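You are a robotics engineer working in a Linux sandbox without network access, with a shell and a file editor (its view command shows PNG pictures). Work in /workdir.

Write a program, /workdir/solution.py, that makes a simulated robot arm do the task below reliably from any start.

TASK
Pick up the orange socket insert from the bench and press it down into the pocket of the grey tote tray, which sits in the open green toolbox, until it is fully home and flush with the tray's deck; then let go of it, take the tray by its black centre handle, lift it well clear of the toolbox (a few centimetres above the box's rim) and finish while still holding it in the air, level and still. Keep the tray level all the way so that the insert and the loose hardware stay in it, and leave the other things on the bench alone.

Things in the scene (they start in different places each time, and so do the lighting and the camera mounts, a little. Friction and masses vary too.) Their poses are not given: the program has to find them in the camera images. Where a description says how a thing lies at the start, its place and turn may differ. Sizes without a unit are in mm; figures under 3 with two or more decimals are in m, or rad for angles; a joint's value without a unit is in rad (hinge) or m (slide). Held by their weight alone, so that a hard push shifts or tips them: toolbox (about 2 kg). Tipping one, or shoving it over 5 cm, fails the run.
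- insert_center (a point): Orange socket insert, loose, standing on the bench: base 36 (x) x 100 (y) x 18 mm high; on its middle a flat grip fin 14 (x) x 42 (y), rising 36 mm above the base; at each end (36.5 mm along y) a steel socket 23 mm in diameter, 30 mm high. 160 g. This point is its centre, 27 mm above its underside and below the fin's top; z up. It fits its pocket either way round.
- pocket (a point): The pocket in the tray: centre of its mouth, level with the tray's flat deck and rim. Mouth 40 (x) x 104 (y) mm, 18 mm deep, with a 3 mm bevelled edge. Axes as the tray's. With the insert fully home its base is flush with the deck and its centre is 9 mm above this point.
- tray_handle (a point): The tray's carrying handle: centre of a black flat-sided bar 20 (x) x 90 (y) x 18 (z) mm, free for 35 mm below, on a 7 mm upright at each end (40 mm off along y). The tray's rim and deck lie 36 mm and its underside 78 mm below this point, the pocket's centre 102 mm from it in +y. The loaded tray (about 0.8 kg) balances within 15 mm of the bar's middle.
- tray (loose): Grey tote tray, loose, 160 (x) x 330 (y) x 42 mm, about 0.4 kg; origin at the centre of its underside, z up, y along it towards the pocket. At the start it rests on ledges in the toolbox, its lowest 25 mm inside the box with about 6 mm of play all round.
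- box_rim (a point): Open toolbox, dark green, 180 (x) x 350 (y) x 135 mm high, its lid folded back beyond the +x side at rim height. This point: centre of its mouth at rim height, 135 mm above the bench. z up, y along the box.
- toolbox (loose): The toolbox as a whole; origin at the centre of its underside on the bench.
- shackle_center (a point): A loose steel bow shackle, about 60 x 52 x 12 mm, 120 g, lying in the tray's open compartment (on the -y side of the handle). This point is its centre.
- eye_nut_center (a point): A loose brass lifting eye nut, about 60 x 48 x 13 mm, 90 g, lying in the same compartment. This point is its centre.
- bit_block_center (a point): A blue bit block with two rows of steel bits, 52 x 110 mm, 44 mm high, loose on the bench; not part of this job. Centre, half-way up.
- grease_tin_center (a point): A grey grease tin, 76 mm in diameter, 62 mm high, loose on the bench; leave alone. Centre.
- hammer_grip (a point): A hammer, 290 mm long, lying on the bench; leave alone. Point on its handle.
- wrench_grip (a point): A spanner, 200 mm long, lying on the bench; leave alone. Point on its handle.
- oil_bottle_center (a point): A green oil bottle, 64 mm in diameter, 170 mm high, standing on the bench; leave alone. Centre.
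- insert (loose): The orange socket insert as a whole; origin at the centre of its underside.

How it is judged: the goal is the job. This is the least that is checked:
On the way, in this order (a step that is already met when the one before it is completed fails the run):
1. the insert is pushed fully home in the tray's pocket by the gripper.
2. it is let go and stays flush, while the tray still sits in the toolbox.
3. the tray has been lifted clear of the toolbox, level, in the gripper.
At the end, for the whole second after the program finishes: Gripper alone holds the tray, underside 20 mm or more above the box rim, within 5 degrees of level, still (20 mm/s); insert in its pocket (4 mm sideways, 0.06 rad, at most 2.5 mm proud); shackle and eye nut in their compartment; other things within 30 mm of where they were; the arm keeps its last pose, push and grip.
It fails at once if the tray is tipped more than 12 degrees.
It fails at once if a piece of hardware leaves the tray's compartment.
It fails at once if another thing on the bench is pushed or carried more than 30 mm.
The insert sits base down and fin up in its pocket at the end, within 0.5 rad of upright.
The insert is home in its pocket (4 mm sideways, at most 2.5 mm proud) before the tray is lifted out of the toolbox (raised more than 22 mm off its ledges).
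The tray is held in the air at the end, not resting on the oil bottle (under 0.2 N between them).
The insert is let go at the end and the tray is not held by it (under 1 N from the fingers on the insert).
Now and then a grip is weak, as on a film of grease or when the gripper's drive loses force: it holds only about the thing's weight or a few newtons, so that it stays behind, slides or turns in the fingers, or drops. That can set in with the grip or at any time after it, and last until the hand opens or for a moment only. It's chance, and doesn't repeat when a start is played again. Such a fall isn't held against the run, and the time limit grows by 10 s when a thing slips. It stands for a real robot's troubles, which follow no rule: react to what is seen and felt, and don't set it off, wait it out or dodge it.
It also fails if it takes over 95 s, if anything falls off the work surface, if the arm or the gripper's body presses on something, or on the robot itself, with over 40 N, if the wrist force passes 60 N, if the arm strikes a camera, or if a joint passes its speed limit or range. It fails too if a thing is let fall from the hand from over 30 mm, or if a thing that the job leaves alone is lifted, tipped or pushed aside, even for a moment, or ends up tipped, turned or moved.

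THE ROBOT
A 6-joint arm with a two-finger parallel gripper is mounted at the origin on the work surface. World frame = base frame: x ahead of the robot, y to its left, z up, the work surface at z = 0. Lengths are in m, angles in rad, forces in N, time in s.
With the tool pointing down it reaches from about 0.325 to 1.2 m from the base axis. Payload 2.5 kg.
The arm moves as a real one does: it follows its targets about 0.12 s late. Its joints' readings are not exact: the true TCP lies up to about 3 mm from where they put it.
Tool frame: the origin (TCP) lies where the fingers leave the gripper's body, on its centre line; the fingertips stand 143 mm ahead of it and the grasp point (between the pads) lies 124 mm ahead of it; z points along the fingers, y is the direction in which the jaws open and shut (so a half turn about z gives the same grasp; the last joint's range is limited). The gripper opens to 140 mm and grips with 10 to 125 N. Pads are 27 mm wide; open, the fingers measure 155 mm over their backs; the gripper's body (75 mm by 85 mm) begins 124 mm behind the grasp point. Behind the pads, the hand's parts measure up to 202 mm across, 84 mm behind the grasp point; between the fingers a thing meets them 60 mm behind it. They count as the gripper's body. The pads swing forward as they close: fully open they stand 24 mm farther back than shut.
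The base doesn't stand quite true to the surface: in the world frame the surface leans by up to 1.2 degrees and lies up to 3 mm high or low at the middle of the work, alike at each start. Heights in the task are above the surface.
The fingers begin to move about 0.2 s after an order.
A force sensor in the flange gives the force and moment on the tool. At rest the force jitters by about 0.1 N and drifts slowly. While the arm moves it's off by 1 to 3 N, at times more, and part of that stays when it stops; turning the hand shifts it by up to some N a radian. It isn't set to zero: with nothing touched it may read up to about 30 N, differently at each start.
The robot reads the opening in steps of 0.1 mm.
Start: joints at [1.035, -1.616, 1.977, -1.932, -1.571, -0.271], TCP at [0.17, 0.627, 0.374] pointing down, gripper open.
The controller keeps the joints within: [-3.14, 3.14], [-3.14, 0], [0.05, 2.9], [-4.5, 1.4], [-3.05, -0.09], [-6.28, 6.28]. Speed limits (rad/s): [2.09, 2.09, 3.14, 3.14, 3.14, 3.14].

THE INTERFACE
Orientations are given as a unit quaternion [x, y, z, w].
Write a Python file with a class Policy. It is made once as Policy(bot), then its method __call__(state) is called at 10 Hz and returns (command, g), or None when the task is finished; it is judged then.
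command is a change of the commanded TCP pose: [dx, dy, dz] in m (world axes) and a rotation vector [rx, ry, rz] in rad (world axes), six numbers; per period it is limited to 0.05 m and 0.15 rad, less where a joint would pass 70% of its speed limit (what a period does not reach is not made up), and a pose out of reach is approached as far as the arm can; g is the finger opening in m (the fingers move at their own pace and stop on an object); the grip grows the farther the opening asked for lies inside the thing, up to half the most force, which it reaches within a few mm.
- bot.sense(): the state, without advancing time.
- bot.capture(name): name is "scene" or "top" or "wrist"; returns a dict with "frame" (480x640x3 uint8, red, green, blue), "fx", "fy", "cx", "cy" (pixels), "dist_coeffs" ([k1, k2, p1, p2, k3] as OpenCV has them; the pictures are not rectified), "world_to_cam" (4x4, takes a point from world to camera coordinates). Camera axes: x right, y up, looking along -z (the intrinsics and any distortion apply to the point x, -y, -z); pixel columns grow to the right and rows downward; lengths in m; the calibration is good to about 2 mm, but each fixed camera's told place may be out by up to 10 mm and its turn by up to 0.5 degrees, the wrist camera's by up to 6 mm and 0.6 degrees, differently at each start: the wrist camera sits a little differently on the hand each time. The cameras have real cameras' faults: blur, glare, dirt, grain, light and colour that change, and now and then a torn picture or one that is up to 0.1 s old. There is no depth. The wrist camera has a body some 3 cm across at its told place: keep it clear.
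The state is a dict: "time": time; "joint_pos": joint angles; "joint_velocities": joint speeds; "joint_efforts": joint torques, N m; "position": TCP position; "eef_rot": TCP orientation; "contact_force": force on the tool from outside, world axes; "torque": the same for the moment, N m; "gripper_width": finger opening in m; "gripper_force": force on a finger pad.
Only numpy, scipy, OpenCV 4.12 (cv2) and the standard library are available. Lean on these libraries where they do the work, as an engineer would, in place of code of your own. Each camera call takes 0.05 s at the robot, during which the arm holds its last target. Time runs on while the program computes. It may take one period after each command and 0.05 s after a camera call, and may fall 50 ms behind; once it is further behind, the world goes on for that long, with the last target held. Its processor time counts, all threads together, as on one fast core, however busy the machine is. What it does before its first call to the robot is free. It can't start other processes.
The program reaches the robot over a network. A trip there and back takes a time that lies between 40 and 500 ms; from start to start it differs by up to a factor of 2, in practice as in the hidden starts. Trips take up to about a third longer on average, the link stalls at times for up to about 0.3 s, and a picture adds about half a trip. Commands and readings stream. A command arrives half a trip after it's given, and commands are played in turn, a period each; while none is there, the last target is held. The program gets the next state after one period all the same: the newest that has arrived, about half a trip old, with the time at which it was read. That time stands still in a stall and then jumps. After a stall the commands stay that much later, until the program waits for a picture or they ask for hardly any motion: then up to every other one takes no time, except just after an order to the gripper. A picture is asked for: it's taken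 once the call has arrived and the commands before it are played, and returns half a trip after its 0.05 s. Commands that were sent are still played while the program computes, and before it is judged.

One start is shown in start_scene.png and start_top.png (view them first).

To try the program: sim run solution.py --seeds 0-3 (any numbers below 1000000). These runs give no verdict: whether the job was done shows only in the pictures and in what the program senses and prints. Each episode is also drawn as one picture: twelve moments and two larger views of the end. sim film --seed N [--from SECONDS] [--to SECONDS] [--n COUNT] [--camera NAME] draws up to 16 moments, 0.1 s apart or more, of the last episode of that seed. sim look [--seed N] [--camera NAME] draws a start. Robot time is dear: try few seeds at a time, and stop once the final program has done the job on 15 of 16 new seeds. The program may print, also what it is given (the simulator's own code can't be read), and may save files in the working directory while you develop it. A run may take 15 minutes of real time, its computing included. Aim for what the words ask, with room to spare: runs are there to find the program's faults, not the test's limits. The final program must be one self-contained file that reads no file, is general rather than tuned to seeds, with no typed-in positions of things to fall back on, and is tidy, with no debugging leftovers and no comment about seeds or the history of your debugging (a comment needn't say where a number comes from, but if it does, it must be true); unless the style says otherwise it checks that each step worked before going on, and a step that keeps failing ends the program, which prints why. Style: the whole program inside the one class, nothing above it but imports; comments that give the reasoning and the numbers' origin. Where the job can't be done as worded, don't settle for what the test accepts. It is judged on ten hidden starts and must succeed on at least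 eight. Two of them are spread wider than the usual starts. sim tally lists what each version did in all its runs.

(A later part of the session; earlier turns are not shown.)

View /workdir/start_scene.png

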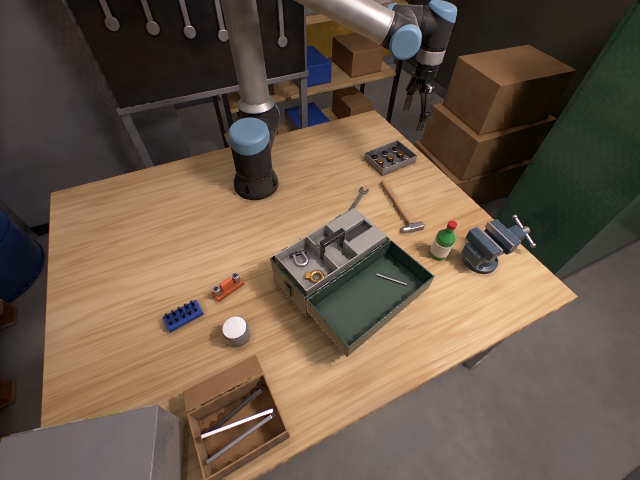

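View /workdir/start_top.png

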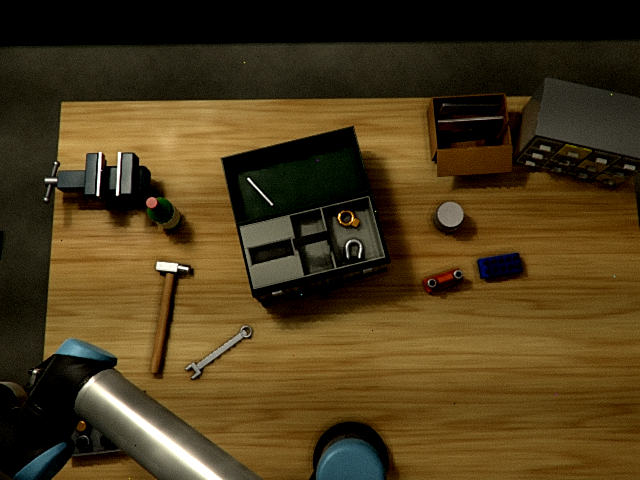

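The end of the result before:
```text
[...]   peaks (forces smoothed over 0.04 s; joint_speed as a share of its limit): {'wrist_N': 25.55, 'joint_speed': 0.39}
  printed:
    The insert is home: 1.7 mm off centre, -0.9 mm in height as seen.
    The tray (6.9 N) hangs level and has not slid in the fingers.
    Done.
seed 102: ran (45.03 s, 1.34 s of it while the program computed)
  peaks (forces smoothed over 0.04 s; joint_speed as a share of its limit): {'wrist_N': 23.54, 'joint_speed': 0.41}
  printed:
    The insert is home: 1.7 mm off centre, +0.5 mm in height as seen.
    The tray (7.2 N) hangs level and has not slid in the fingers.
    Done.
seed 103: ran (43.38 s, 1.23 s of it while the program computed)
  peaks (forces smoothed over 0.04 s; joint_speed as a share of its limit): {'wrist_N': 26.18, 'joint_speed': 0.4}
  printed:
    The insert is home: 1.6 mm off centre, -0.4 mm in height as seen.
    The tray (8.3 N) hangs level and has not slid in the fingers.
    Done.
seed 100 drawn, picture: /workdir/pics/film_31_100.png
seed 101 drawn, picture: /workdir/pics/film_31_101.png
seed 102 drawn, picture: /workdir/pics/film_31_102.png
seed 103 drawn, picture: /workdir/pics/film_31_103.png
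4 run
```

View /workdir/pics/film_31_101.png

```bash
cd /workdir; sim run solution.py --seeds 104-109
```

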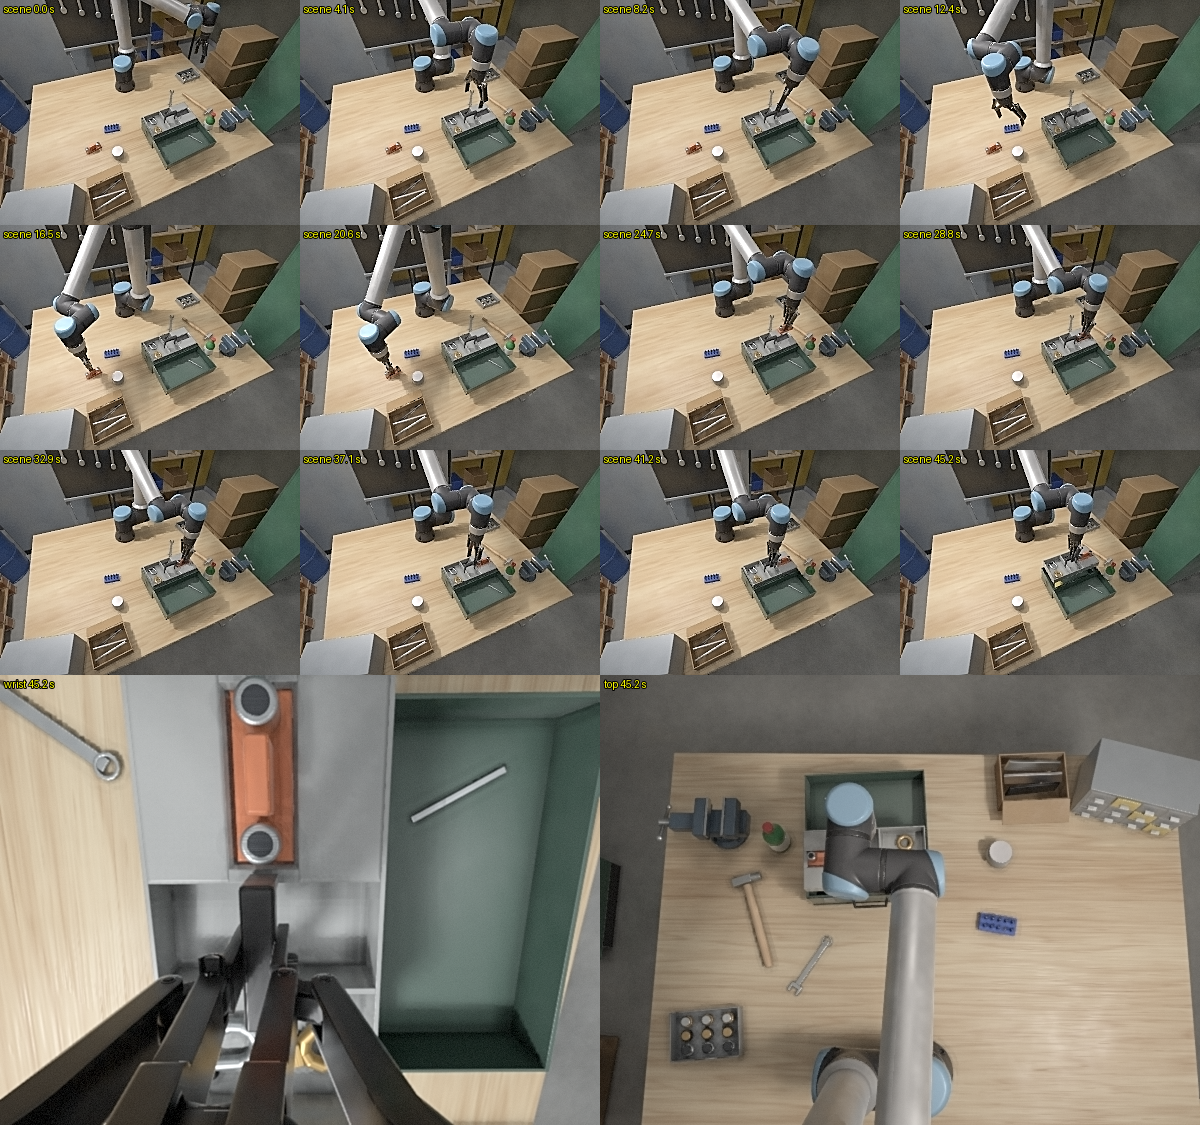

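```text
seed 104: ran (59.24 s, 1.37 s of it while the program computed)
  peaks (forces smoothed over 0.04 s; joint_speed as a share of its limit): {'wrist_N': 50.16, 'joint_speed': 0.47}
  printed:
    The insert is home: 1.7 mm off centre, -0.2 mm in height as seen.
    The grip on the handle did not hold; trying again.
    The insert is home: 1.6 mm off centre, -0.0 mm in height as seen.
    The tray (8.0 N) hangs level and has not slid in the fingers.
    Done.
seed 105: ran (39.88 s, 2.61 s of it while the program computed)
  peaks (forces smoothed over 0.04 s; joint_speed as a share of its limit): {'wrist_N': 3.56, 'joint_speed': 0.39}
  printed:
    The tray is not where the top camera put it; looking again.
    The tray is not where the top camera put it; looking again.
    The tray is not where the top camera put it; looking again.
    The tray is not where the top camera put it; looking again.
    Giving up: cannot find the tray
seed 106: ran (44.83 s, 1.39 s of it while the program computed)
  peaks (forces smoothed over 0.04 s; joint_speed as a share of its limit): {'wrist_N': 31.62, 'joint_speed': 0.42}
  printed:
    The insert is home: 1.8 mm off centre, -1.2 mm in height as seen.
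    The tray (7.3 N) hangs level and has not slid in the fingers.
    Done.
seed 107: stopped at 16.12 s: the force at the wrist passed 60 N (16.12 s, 1.33 s of it while the program computed)
  peaks (forces smoothed over 0.04 s; joint_speed as a share of its limit): {'wrist_N': 75.05, 'joint_speed': 0.44}
seed 108: ran (56.69 s, 1.28 s of it while the program computed)
  peaks (forces smoothed over 0.04 s; joint_speed as a share of its limit): {'wrist_N': 29.17, 'joint_speed': 0.41}
  printed:
    The insert is home: 1.7 mm off centre, -0.8 mm in height as seen.
    The grip on the handle did not hold; trying again.
    The insert is home: 1.9 mm off centre, -0.8 mm in height as seen.
    The tray (7.5 N) hangs level and has not slid in the fingers.
    Done.
seed 109: ran (48.91 s, 1.27 s of it while the program computed)
  peaks (forces smoothed over 0.04 s; joint_speed as a share of its limit): {'wrist_N': 23.43, 'joint_speed': 0.4}
  printed:
    The insert is home: 1.6 mm off centre, -0.5 mm in height as seen.
    The tray (7.6 N) hangs level and has not slid in the fingers.
    Done.
seed 104 drawn, picture: /workdir/pics/film_37_104.png
seed 105 drawn, picture: /workdir/pics/film_37_105.png
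seed 106 drawn, picture: /workdir/pics/film_37_106.png
seed 107 drawn, picture: /workdir/pics/film_37_107.png
seed 108 drawn, picture: /workdir/pics/film_37_108.png
seed 109 drawn, picture: /workdir/pics/film_37_109.png
6 run
```

View /workdir/pics/film_37_107.png

View /workdir/pics/film_37_105.png

```bash
cd /workdir; sim film --seed 104 --from 38 --to 47 --n 16 --camera wrist
```

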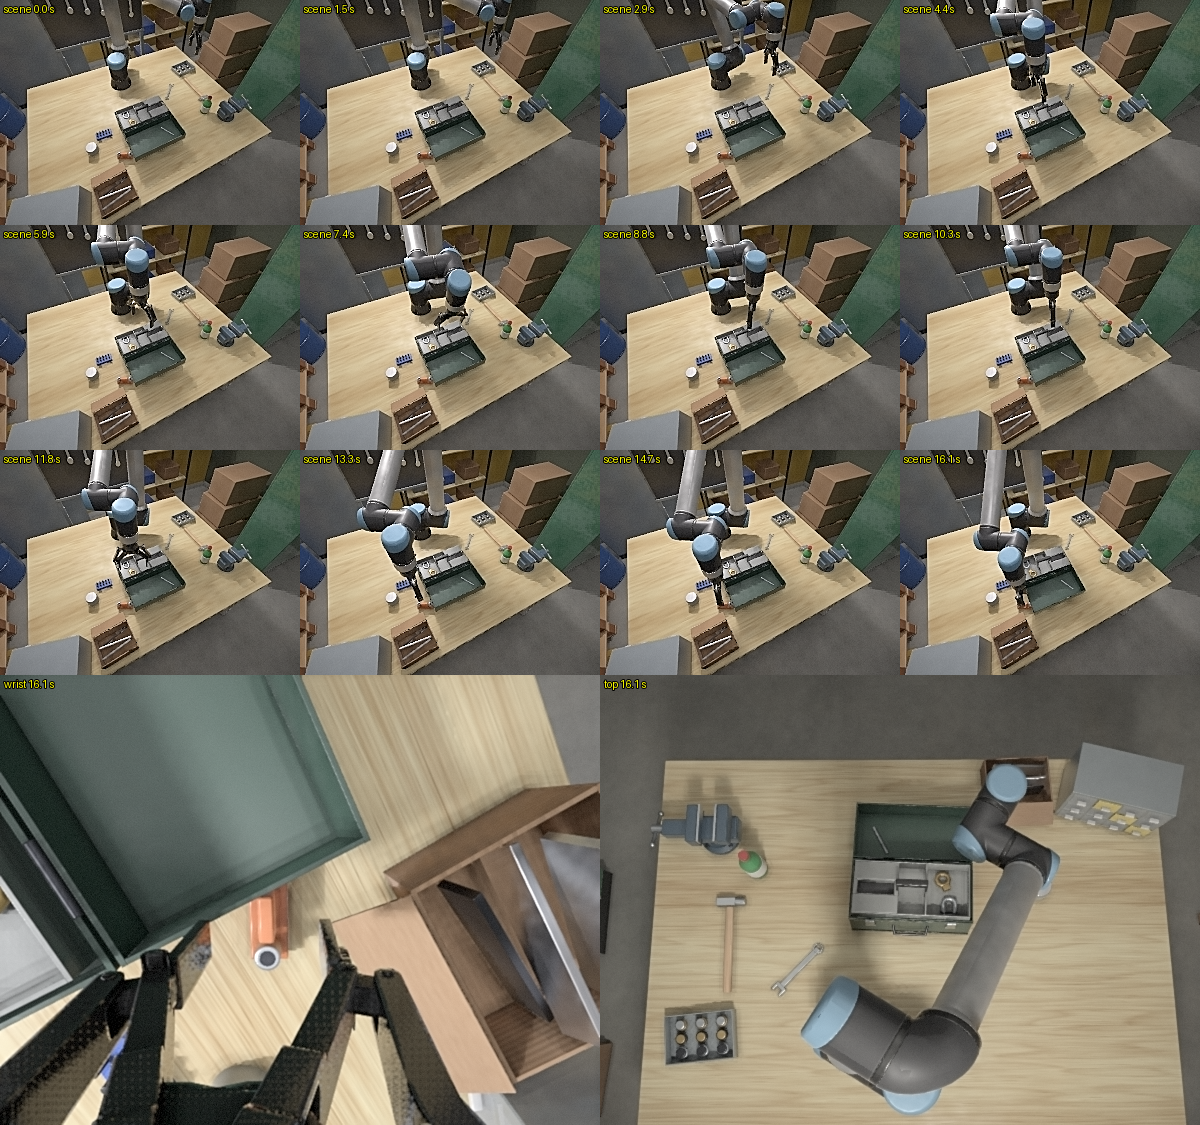

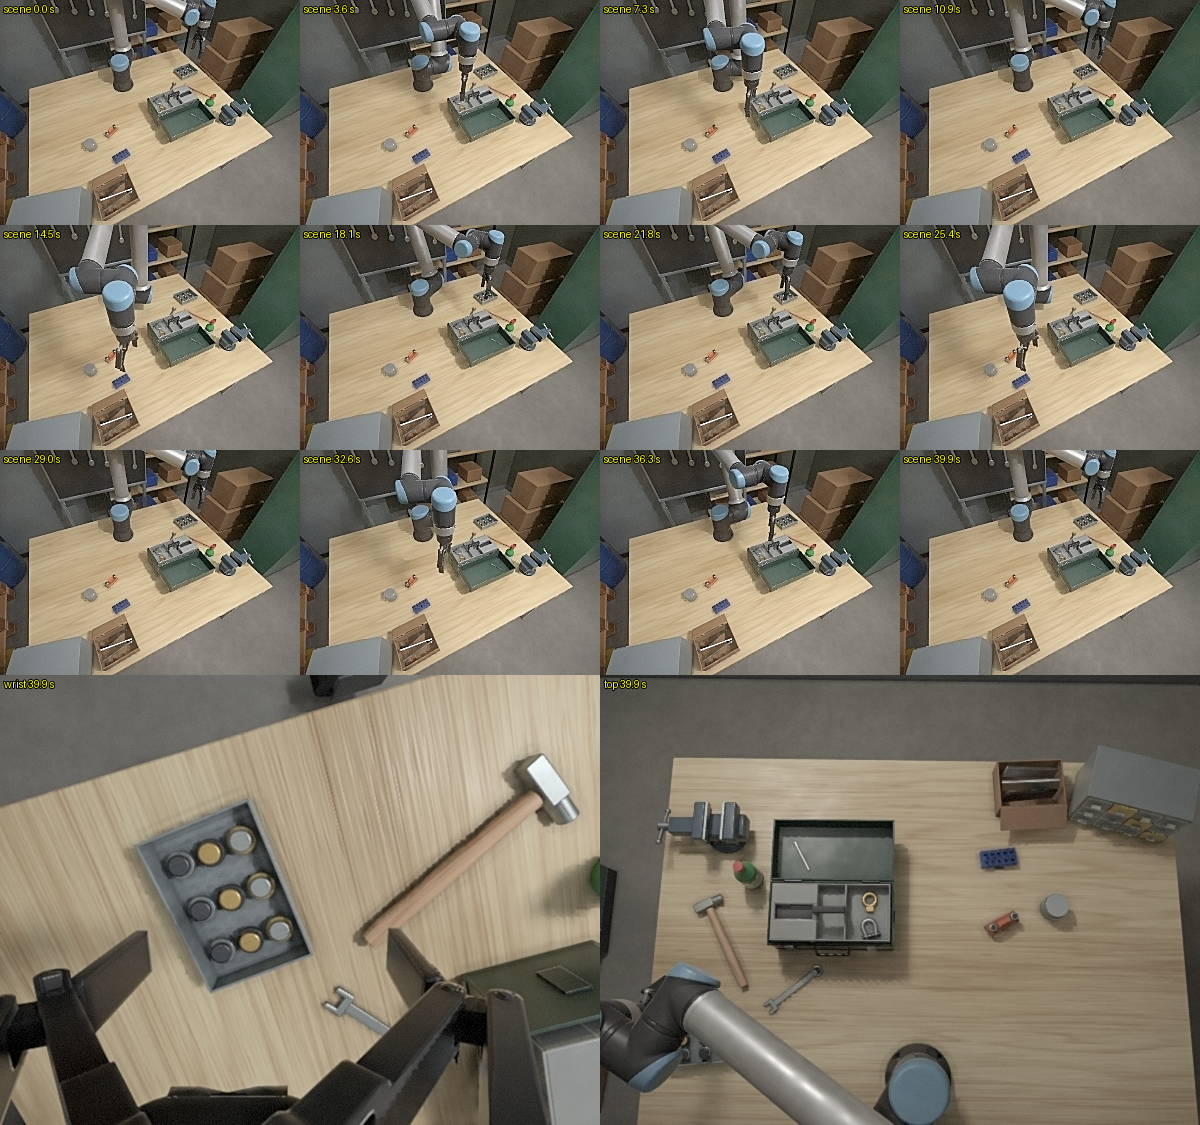

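```text
picture: /workdir/pics/part_1_104.png
```

View /workdir/pics/part_1_104.png

```bash
cd /workdir; sim film --seed 107 --from 13 --to 16.1 --n 12 --camera wrist
```

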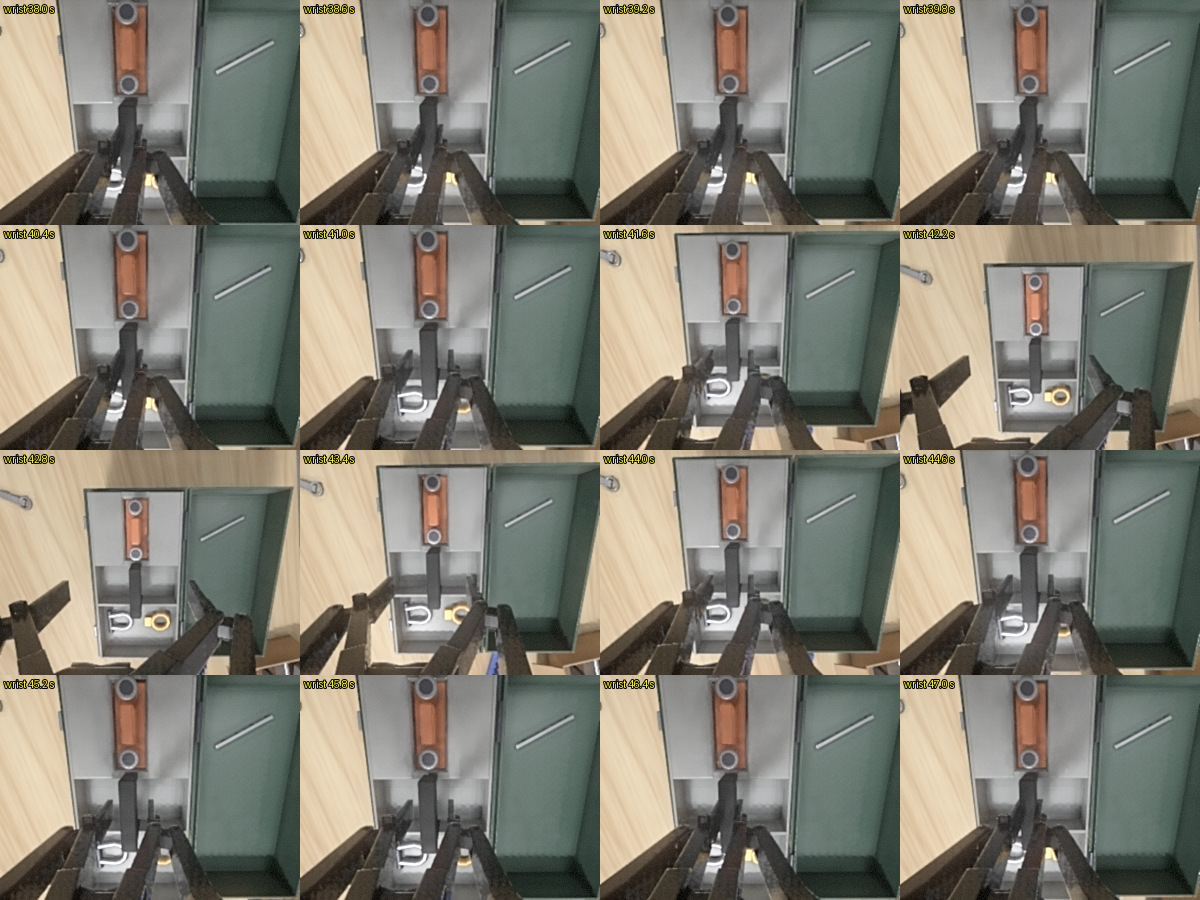

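```text
picture: /workdir/pics/part_2_107.png
```

View /workdir/pics/part_2_107.png

```bash
cd /workdir; cp solution.py v3.py; (cat solution.py wrap.py; cat <<'E'

_B4=Policy
class Policy(_B4):
    def survey_tray(s,top):
        s.n=0
        yield from super().survey_tray(top)
    def spot_toolbox(s,top):
        s.n+=1
        if s.n>1: raise RuntimeError('stop')
        return super().spot_toolbox(top)
    def place_insert(s,insert):
        r=np.linalg.inv(s.tray)@insert;print('REL',r[:3,3],np.arctan2(r[1,0],r[0,0]))
        if r[0,3]>0.1: raise RuntimeError('stop')
        return (yield from super().place_insert(insert))
    def lift_tray(s):
        raise RuntimeError('stop')
        yield
E
) > dev.py; sim run dev.py --seeds 104,105,107
```

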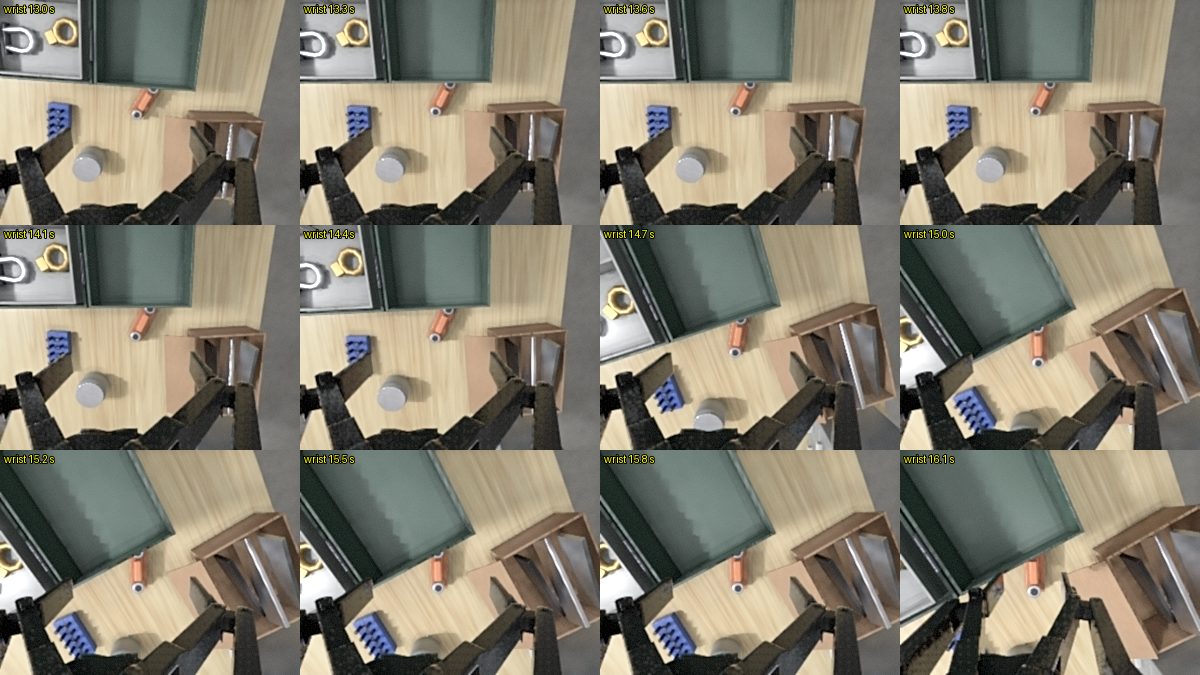

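```text
seed 104: ran (33.86 s, 1.15 s of it while the program computed)
  peaks (forces smoothed over 0.04 s; joint_speed as a share of its limit): {'wrist_N': 23.06, 'joint_speed': 0.47}
  printed:
      3.8 tray #2 q0.95 [562  76 109] dev [ 0.2  2.5 -0.7 17.2  6.  -3.1] cpu0.10
      6.4 tray #3 q1.00 [564  78 108] dev [ 1.7  5.  -1.6 20.9 10.7 -5.2] cpu0.10
      8.7 tray #4 q0.93 [563  77 106] dev [ 1.3  4.2 -4.3 16.8 10.  -9.9] mount [-3.4 -2.5  2.5  2.2 -5.4  5.1] cpu0.14
      12.8 inse #5 q0.98 [ 341 -270   -8] dev [  0.6  -0.5   1.3  -0.6   0.1 -28.9] cpu0.03
      14.3 inse #6 q0.97 [ 341 -270   -8] dev [  0.6  -0.5   1.8  -1.5   0.3 -28.9] cpu0.06
    REL [-0.135 -0.391 -0.108] 0.3202139974274372
      17.5 feel False left 0.6 took 1.2
      18.4 grip True 0.0119 61.3447
      19.2 inse #7 q0.93 [ 341 -269    9] dev [ 0.   1.5  1.6 16.3  0.6 -0.2] cpu0.08
      22.6 inse #8 q0.88 [587 176 221] dev [ 0.3  1.3 -3.4 14.9  0.5 -0.4] cpu0.05
      29.3 feel True left 38.5 took 5.7
      31.9 tray #9 q0.78 [563  77 106] dev [-0.   0.   0.2  0.2  1.   0.6] cpu0.06
      32.3 bore #10 q0.92 [588 176 132] dev [ 1.5  0.4  0.  -0.   0.1 -7.2] cpu0.03
    The insert is home: 1.6 mm off centre, +0.0 mm in height as seen.
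    Giving up: stop
    saved /workdir/d/r2456906.pkl t=32.3
seed 105: ran (11.37 s, 0.82 s of it while the program computed)
  peaks (forces smoothed over 0.04 s; joint_speed as a share of its limit): {'wrist_N': 1.68, 'joint_speed': 0.38}
  printed:
      5.2 tray #2 q0.31 [ 592 -349  110] dev [ -5.7  -0.3   0.1  -0.6   0.5 -45.3] cpu0.10
    The tray is not where the top camera put it; looking again.
    Giving up: stop
    saved /workdir/d/r2453176.pkl t=9.7
seed 107: ran (16.81 s, 1.23 s of it while the program computed)
  peaks (forces smoothed over 0.04 s; joint_speed as a share of its limit): {'wrist_N': 3.84, 'joint_speed': 0.44}
  printed:
      4.4 tray #2 q0.92 [494   2 107] dev [ -0.4   1.6  -3.2  17.7   9.  -12.2] cpu0.11
      7.1 tray #3 q0.95 [494   1 107] dev [  0.2   0.6  -3.3  17.4   6.8 -12.3] cpu0.11
      9.4 tray #4 q0.90 [494   0 107] dev [  0.3   0.3  -2.8  15.8   5.9 -16.5] mount [-0.5  1.5 -1.4  3.2  1.2  4.4] cpu0.16
      13.4 inse #5 q0.78 [ 679 -215   -8] dev [ 0.9  0.9 -0.5  0.  -1.2 36.5] cpu0.04
      15.2 inse #6 q0.68 [ 679 -216   -8] dev [ 1.   0.7 -0.8  0.2 -1.  35.9] cpu0.06
    REL [ 0.185 -0.218 -0.111] -0.48774074932823697
    Giving up: stop
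    saved /workdir/d/r2454049.pkl t=15.2
seed 104 drawn, picture: /workdir/pics/film_40_104.png
seed 105 drawn, picture: /workdir/pics/film_40_105.png
seed 107 drawn, picture: /workdir/pics/film_40_107.png
3 run
```

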